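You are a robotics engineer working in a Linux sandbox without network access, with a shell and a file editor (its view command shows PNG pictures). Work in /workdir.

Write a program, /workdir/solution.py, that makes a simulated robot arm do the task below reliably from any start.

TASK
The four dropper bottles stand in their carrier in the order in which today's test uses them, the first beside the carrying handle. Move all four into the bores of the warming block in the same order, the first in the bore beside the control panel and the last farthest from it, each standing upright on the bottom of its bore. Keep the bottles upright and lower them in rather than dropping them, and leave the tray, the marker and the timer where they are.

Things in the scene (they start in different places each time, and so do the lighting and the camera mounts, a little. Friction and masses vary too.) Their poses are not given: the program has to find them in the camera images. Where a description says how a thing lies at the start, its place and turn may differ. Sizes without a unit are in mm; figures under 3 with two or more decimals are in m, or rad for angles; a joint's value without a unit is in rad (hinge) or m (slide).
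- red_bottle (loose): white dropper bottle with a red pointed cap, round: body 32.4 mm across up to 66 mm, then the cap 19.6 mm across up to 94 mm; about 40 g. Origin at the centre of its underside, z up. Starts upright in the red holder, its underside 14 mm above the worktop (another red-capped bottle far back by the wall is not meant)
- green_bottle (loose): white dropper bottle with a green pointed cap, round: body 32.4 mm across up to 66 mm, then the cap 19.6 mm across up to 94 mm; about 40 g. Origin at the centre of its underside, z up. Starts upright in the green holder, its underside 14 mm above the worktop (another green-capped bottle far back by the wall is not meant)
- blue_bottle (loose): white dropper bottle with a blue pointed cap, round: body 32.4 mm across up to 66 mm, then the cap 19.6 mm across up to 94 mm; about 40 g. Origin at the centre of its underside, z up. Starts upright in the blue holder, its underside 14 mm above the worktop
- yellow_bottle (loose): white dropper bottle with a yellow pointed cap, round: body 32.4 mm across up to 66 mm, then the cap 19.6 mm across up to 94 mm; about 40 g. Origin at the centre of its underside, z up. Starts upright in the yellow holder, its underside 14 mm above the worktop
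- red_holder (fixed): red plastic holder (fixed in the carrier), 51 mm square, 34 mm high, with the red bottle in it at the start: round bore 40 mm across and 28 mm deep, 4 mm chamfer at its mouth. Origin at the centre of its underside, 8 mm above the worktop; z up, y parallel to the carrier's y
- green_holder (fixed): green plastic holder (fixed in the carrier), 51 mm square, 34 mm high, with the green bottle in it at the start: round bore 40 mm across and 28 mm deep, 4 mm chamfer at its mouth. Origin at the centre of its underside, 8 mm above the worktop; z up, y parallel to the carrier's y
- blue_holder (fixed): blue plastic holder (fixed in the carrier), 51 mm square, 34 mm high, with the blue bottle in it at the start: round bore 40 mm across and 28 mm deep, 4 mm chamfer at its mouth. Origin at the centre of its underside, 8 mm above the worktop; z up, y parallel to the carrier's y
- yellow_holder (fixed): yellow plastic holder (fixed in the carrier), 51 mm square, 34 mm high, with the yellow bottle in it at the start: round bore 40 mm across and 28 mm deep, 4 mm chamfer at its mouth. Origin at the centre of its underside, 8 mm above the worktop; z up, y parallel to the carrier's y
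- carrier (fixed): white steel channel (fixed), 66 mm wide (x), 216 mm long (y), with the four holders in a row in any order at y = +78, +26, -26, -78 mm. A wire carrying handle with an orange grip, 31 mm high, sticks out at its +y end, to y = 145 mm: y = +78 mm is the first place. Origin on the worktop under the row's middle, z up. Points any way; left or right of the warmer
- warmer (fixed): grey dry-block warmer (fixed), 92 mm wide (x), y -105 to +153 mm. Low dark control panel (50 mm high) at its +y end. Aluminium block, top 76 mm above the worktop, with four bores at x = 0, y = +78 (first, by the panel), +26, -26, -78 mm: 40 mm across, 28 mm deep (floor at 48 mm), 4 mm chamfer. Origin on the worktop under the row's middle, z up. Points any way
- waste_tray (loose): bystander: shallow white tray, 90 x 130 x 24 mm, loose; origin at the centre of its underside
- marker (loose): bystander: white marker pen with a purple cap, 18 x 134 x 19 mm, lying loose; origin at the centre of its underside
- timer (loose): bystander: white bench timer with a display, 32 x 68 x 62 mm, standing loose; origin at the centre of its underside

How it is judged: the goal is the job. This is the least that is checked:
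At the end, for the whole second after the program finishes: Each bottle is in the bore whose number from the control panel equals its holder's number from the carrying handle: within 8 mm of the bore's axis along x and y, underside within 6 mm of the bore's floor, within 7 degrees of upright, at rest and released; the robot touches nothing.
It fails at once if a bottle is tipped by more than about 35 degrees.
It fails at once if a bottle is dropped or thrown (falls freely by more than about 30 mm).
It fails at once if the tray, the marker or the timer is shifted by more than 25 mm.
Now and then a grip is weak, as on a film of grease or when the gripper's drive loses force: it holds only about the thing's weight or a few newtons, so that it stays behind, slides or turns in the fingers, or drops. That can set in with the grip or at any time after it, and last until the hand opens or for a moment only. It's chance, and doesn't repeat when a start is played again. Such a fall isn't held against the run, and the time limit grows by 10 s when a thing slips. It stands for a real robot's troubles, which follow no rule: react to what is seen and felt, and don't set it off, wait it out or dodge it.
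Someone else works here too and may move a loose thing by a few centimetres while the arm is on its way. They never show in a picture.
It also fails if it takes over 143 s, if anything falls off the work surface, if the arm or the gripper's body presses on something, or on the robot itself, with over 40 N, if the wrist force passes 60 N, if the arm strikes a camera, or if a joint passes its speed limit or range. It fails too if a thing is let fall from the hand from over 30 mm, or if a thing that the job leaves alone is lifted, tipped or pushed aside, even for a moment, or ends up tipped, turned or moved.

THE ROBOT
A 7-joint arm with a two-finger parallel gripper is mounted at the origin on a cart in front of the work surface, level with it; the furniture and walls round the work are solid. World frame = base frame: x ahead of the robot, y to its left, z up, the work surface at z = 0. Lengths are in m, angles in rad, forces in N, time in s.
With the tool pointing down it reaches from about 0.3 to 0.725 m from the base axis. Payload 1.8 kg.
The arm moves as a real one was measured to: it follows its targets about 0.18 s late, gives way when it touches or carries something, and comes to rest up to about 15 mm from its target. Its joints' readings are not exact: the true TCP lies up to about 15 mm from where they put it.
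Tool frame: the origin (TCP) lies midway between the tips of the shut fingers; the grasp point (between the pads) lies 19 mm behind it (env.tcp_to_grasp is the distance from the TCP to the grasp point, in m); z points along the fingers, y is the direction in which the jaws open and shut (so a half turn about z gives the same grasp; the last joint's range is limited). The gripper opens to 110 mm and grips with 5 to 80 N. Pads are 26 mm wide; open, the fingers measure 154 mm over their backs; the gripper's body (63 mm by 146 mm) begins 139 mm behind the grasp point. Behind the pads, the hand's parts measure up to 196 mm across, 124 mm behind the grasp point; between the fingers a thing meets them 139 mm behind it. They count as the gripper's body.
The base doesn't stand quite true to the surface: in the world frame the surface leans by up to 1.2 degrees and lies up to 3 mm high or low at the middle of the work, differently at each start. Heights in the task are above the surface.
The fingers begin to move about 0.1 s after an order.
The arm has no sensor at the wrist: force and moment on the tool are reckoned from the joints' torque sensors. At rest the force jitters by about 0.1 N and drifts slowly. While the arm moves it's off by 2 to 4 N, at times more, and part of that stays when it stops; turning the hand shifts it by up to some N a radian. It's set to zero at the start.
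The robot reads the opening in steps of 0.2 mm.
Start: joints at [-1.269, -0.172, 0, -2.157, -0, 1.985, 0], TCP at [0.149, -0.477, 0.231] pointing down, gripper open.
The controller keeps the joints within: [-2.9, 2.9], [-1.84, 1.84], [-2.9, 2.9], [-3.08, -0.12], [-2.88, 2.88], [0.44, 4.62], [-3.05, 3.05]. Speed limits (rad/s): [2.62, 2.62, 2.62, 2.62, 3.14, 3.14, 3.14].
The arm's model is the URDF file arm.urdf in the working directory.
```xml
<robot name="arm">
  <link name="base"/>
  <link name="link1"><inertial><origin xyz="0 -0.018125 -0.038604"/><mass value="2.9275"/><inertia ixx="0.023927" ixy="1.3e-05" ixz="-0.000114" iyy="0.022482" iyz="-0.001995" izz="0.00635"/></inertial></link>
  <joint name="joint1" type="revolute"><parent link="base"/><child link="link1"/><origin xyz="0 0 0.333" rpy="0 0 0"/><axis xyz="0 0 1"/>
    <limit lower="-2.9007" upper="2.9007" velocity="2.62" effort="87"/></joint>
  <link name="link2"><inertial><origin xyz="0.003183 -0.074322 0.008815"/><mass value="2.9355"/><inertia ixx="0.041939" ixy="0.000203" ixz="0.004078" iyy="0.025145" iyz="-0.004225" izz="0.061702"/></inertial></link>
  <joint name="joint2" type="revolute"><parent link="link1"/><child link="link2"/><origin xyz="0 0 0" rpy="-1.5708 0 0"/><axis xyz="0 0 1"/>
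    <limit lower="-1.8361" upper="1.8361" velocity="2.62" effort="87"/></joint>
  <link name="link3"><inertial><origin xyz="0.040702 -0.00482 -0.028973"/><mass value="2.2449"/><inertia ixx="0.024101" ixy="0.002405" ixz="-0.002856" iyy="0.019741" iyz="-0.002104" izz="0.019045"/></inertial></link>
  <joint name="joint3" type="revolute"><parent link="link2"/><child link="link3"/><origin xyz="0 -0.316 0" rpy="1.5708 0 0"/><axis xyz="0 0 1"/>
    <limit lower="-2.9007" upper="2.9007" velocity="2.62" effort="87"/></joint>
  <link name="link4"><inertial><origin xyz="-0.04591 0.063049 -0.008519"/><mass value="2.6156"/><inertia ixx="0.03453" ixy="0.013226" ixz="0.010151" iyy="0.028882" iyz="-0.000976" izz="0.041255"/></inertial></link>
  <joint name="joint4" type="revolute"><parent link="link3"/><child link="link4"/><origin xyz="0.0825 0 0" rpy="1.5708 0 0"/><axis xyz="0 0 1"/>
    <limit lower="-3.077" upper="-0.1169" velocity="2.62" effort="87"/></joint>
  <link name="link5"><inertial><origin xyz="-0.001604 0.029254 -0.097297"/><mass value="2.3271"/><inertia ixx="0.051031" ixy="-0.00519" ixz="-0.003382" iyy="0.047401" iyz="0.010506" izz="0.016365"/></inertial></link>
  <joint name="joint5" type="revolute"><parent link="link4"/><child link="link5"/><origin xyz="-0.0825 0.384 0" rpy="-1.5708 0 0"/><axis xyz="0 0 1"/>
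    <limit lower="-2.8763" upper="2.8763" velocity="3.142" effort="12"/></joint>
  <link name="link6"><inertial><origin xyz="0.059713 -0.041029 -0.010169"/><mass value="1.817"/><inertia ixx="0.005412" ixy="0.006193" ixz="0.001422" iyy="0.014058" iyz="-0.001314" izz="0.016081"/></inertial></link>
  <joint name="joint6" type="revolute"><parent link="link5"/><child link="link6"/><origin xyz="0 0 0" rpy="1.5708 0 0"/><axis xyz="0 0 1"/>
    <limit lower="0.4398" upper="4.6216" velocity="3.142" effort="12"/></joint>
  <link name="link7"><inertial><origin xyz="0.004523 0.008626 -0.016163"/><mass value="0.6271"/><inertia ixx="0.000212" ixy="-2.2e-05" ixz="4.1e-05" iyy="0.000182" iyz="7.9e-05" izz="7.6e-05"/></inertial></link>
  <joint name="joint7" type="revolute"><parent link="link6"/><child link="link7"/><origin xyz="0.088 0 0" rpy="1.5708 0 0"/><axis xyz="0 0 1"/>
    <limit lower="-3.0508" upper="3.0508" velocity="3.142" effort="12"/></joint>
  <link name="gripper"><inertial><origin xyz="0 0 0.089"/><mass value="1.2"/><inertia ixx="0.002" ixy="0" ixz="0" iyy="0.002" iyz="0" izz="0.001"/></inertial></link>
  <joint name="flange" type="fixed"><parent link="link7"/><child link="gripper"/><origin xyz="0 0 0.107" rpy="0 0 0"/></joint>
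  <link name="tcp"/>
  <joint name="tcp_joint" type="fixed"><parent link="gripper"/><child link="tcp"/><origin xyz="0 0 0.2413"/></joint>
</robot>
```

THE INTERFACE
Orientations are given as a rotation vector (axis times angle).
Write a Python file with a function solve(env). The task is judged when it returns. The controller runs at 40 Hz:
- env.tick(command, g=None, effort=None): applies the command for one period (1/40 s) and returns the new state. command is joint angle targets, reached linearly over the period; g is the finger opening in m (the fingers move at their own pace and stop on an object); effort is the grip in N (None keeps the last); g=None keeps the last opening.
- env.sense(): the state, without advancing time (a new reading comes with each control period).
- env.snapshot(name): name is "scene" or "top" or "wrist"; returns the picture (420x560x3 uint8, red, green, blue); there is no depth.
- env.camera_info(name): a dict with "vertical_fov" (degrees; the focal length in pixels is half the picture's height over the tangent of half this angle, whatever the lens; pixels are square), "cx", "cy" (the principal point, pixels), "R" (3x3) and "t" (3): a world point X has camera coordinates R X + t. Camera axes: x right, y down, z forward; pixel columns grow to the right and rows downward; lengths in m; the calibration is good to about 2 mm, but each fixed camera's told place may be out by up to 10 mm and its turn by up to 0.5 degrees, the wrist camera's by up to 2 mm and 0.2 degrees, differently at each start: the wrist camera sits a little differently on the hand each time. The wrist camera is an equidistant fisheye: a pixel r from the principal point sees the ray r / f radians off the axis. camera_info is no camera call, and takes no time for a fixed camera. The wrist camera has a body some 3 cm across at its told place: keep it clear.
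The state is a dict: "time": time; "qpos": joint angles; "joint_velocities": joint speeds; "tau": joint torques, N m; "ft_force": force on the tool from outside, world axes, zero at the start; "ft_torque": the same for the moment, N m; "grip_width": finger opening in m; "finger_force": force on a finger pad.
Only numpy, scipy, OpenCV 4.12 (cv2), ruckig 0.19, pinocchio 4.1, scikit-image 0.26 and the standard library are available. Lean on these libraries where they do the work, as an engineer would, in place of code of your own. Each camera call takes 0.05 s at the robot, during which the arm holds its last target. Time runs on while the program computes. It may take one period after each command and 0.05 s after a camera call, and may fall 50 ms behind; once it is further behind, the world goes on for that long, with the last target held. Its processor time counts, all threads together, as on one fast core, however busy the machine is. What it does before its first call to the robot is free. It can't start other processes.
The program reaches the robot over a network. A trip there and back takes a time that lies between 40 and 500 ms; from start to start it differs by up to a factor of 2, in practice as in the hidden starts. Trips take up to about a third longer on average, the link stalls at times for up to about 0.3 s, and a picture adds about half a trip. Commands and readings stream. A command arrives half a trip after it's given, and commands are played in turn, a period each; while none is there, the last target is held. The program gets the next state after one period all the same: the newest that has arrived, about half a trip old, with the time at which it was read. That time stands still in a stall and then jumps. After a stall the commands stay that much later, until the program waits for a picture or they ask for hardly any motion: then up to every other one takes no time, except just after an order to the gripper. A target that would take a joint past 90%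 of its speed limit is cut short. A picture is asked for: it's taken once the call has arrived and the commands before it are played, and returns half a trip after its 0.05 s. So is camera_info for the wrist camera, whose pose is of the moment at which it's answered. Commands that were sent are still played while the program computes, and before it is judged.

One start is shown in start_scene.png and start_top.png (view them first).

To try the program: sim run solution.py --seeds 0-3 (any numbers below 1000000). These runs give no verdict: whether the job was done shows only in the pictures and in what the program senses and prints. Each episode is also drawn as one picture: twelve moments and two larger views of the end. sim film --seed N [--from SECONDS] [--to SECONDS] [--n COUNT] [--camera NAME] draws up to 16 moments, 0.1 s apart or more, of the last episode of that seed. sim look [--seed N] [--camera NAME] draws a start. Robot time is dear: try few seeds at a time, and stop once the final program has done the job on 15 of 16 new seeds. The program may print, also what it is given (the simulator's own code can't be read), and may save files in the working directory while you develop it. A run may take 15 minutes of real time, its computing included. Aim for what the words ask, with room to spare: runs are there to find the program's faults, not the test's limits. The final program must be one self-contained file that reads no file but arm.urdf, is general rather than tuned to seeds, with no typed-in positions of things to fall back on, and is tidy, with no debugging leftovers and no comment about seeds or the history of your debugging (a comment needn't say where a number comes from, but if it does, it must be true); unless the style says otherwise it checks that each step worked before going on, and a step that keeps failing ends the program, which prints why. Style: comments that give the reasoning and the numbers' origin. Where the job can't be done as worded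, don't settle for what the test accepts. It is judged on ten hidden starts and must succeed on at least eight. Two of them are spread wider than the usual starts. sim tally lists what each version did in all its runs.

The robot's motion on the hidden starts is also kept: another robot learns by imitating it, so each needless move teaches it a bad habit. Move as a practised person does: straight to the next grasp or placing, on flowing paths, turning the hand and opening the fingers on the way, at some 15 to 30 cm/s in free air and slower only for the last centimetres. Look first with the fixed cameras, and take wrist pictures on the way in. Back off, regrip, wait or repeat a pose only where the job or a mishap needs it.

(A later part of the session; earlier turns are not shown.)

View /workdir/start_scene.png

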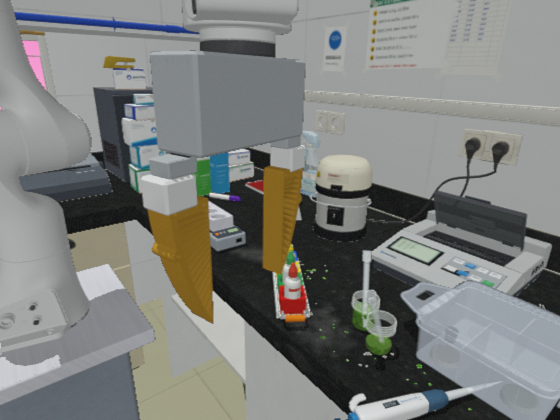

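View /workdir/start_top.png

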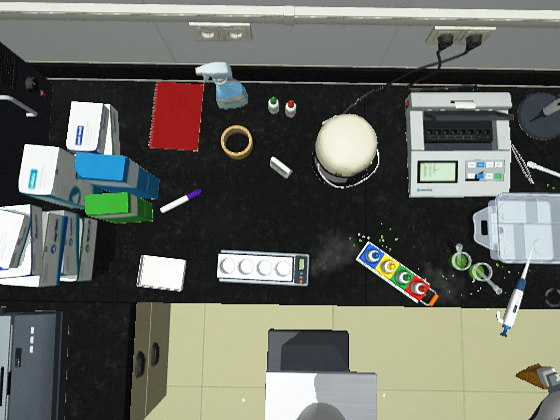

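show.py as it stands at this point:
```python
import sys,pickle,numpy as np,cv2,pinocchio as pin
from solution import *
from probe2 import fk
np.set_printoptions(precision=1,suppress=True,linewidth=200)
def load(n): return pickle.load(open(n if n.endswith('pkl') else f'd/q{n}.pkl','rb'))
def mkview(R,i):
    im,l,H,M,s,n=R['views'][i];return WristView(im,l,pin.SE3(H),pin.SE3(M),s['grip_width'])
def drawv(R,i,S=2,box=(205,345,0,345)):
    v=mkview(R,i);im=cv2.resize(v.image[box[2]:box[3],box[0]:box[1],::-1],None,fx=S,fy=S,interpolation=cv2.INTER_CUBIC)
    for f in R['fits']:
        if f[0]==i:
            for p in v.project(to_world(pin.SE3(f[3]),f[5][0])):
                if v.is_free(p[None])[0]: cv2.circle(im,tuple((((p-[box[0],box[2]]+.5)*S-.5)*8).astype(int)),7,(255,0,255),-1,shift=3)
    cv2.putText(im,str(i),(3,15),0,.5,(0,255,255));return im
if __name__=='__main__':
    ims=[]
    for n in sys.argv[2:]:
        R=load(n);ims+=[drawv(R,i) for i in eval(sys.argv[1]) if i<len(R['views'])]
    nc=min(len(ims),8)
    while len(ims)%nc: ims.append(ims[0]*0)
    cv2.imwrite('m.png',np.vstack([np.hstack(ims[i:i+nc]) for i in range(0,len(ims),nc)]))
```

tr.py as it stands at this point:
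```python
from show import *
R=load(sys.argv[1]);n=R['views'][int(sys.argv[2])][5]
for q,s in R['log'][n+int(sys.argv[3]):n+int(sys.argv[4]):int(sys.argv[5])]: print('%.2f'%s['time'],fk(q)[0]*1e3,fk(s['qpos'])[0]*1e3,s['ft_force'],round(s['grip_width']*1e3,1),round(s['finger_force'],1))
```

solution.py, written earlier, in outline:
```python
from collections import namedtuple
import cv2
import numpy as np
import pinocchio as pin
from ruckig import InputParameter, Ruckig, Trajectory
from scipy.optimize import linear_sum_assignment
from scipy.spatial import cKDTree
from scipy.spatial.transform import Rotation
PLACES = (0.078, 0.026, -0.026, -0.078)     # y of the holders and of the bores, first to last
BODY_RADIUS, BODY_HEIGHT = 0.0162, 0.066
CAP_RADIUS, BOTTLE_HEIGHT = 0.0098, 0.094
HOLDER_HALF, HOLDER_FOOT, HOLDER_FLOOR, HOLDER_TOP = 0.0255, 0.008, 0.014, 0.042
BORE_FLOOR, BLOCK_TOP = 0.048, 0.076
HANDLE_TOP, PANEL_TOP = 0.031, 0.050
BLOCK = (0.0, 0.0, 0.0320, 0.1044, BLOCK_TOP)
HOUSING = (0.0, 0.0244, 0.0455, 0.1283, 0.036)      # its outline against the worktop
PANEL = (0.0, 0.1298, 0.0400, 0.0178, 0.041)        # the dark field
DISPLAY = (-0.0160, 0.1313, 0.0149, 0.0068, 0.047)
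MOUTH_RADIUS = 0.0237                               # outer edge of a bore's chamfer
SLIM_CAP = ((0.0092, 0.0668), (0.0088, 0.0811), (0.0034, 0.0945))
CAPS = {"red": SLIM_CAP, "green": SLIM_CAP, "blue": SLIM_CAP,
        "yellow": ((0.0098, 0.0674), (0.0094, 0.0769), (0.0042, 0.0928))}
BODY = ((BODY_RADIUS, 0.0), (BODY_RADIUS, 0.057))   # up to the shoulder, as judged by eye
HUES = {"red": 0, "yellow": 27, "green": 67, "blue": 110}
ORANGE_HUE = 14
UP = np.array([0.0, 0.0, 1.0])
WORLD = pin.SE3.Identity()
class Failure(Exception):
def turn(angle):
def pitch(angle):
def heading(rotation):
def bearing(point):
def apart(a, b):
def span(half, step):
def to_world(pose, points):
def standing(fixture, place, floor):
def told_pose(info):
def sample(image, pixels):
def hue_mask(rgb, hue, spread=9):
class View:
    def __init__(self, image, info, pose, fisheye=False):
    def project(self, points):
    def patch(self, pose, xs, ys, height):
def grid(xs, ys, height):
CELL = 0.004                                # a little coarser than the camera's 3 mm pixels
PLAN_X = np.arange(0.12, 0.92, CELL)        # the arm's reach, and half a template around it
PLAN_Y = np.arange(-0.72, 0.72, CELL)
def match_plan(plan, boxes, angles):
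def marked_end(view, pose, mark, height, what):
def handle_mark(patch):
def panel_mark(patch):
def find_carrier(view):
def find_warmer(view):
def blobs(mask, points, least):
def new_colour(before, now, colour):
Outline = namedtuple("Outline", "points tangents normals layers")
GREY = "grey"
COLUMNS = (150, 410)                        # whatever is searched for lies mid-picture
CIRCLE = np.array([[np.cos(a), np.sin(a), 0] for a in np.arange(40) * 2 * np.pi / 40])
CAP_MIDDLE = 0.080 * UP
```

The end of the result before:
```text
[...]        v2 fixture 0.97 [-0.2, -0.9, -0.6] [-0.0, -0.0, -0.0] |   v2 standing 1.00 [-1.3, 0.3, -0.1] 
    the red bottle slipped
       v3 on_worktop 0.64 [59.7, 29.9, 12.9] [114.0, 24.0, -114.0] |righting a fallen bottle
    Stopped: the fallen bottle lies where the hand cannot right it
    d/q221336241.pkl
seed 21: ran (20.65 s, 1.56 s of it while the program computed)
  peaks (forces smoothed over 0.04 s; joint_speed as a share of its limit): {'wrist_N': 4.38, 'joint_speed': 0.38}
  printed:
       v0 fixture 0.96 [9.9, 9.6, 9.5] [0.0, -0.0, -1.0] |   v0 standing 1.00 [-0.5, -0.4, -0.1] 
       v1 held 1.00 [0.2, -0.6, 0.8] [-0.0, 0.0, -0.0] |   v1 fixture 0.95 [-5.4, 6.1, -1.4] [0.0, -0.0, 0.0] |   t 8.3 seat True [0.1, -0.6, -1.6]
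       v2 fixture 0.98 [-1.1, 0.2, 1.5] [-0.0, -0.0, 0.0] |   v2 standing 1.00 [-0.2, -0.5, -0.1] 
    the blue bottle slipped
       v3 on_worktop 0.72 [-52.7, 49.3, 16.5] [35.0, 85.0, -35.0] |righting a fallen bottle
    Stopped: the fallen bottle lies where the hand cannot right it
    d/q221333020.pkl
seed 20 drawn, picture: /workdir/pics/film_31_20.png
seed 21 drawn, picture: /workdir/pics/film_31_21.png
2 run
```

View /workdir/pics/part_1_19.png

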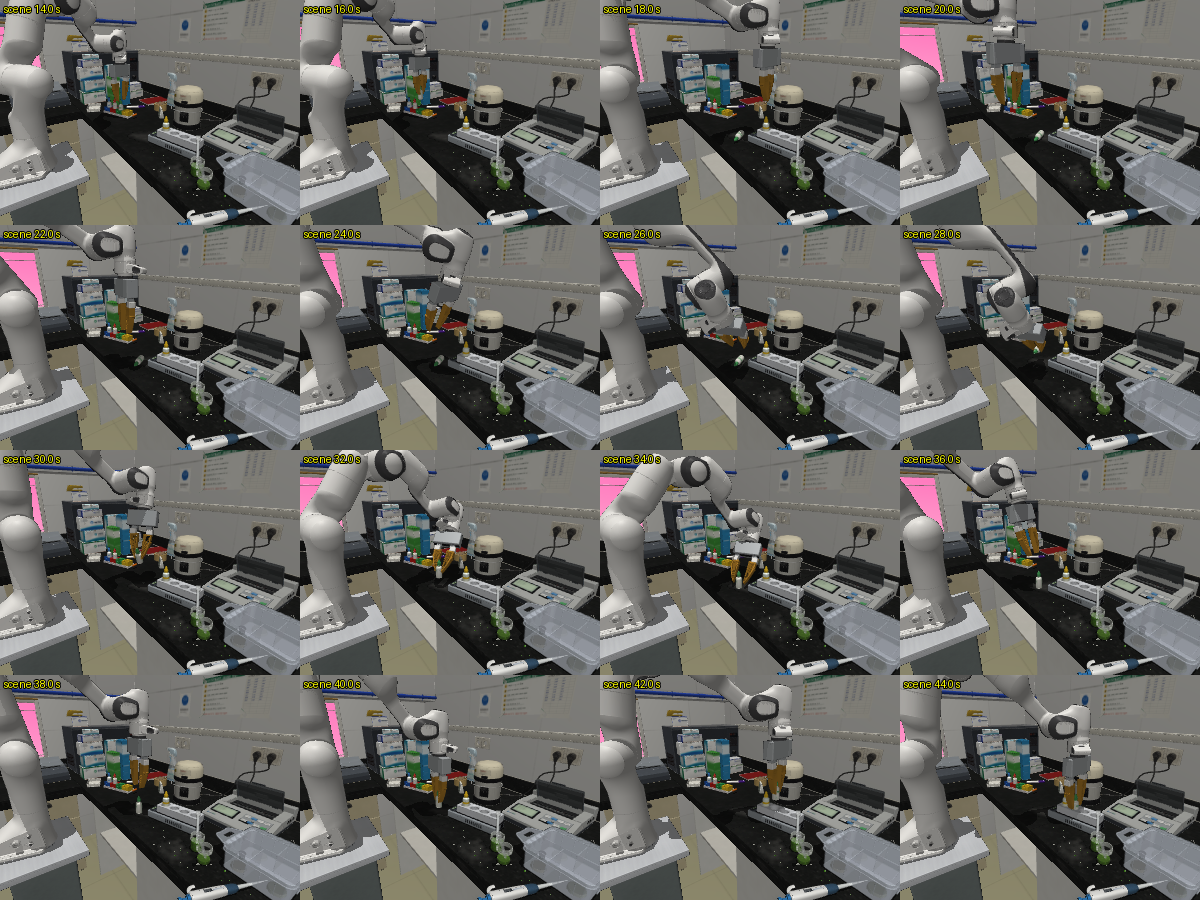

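```bash
cd /workdir; cat > rp.py <<'E'
from show import *
import solution,time
def job(n,upto=99):
    R=load(n);J=Job.__new__(Job);_,im,i,_=R['pics'][0];J.first_view=View(im,i,told_pose(i));F=[f for f in R['fits'] if f[0]<=upto]
    fx=[f for f in F if f[1]=='fit_fixture'];J.carrier=pin.SE3([f for f in fx if 'grey' not in f[5][-1]][-1][3]);J.warmer=pin.SE3([f for f in fx if 'grey' in f[5][-1]][-1][3])
    J.overhead_error=fx[0][3][:3,3]-fx[0][2][:3,3];J.in_carrier={2,3};J.in_warmer={0};J.held=None;J.held_doubt=0
    f=[f for f in F if f[1]=='fit_on_worktop'][-1];V=R['views'][f[0]]
    class E:
        sense=lambda s:V[4]
        camera_info=lambda s,n:V[1]
    J.arm=Arm(E());return J,pin.SE3(f[3]),R,f
if __name__=='__main__':
  ims=[]
  for n,u in [('221252934',3),('221252934',9),('221186857',9),('221336241',9),('221333020',9)]:
    J,b,R,f=job(n,u);ob=J.obstacles(b);mid=b.act(.036*UP);spot=J.roomy_spot(mid,ob);W=J.ways_to_right(b)
    al=bearing(b.rotation[:,2])
    print(n,'mid',mid*1e3,'dir',np.degrees(al).round(),'spot',spot*1e3,len(W),'room take',[round(1e3*J.room(pin.SE3(turn(al)@pitch(l)@POINTING_DOWN,mid),ob)) for l in (0,.44,.78)], 'tilt',J.carrier.rotation[:2,2]*57,J.warmer.rotation[:2,2]*57)
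    v=mkview(R,f[0]);im=v.image[...,::-1].copy()
    for p in v.project(ob[::2]).astype(int): cv2.circle(im,tuple(p),0,(255,0,255))
    cv2.circle(im,tuple(v.project(spot).astype(int)),5,(0,255,255),2);ims.append(im)
  ims.append(cv2.resize(cv2.imread('pics/film_29_17.png')[675:,:600],(560,420)))
  cv2.imwrite('m.png',np.vstack([np.hstack(ims[:3]),np.hstack(ims[3:])]))
E
python rp.py;python tr.py 221252934 4 340 500 6
```

View /workdir/m.png

View /workdir/pics/film_29_17.png

```text
221252934 mid [398.6 152.4  18. ] dir 156.0 spot [458.3  39.1   5.8] 10 room take [15, -8, -17] tilt [-0.3 -0.2] [-1.4 -1.1]
221252934 mid [458.1  39.7  18.5] dir 111.0 spot [458.3  39.7   5.8] 53 room take [15, 15, 13] tilt [-0.3 -0.2] [-1.4 -1.1]
221186857 mid [577.9  97.6  22.1] dir 43.0 spot [435.5 147.9   7.8] 0 room take [-6, -10, -12] tilt [-0.3  0.2] [-1.7 -0.1]
221336241 mid [388.   -9.5  16.3] dir -156.0 spot [455.7  62.2   3.7] 0 room take [-17, -11, -17] tilt [-0.2  0.6] [-1.3  1.2]
221333020 mid [525.6 -77.4  27.6] dir -44.0 spot [453.1  79.6   8.9] 0 room take [-12, -9, -12] tilt [-0.1  0.3] [-0.1  0.5]
43.17 [458.3  39.7 176.2] [459.1  39.4 197.2] [ 1.8 -0.9  0.6] 28.8 24.8
43.32 [458.3  39.7 161.2] [459.   39.5 188.4] [ 0.5 -2.4  0.9] 28.8 24.8
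43.47 [458.3  39.7 146.2] [459.2  39.5 172.8] [ 1.3 -1.9  0.2] 28.8 24.8
43.62 [458.3  39.7 131.2] [459.2  39.5 157.6] [ 0.5 -2.8 -0.6] 28.8 24.8
43.76 [458.3  39.7 116.2] [459.3  39.4 143.5] [ 1.7 -0.9  0.4] 28.8 24.8
43.91 [458.3  39.7 101.2] [459.3  39.4 128.7] [ 0.5 -0.4  1.3] 28.8 24.8
44.06 [458.3  39.7  86.2] [459.3  39.4 113.7] [ 1.8 -1.5  1.6] 28.8 24.8
44.21 [458.3  39.7  71.2] [459.3  39.4  98.7] [ 2.2 -1.3 -0.2] 28.8 24.8
44.37 [458.3  39.7  56.4] [459.   39.7  84.2] [1.7 0.1 0.5] 28.8 24.8
44.52 [458.3  39.7  45.7] [461.   41.9  79.2] [ 1.3 -2.1  0.7] 28.8 24.8
44.66 [458.3  39.7  41.5] [463.6  42.4  75.8] [ 1.5  0.1 -0.3] 28.8 24.8
44.81 [458.3  39.7  37.8] [465.5  43.   73.6] [ 1.7 -1.7  0.3] 28.8 24.8
44.97 [458.3  39.7  36.8] [466.4  43.2  72.3] [ 1.2 -1.4  0.3] 28.8 24.8
```

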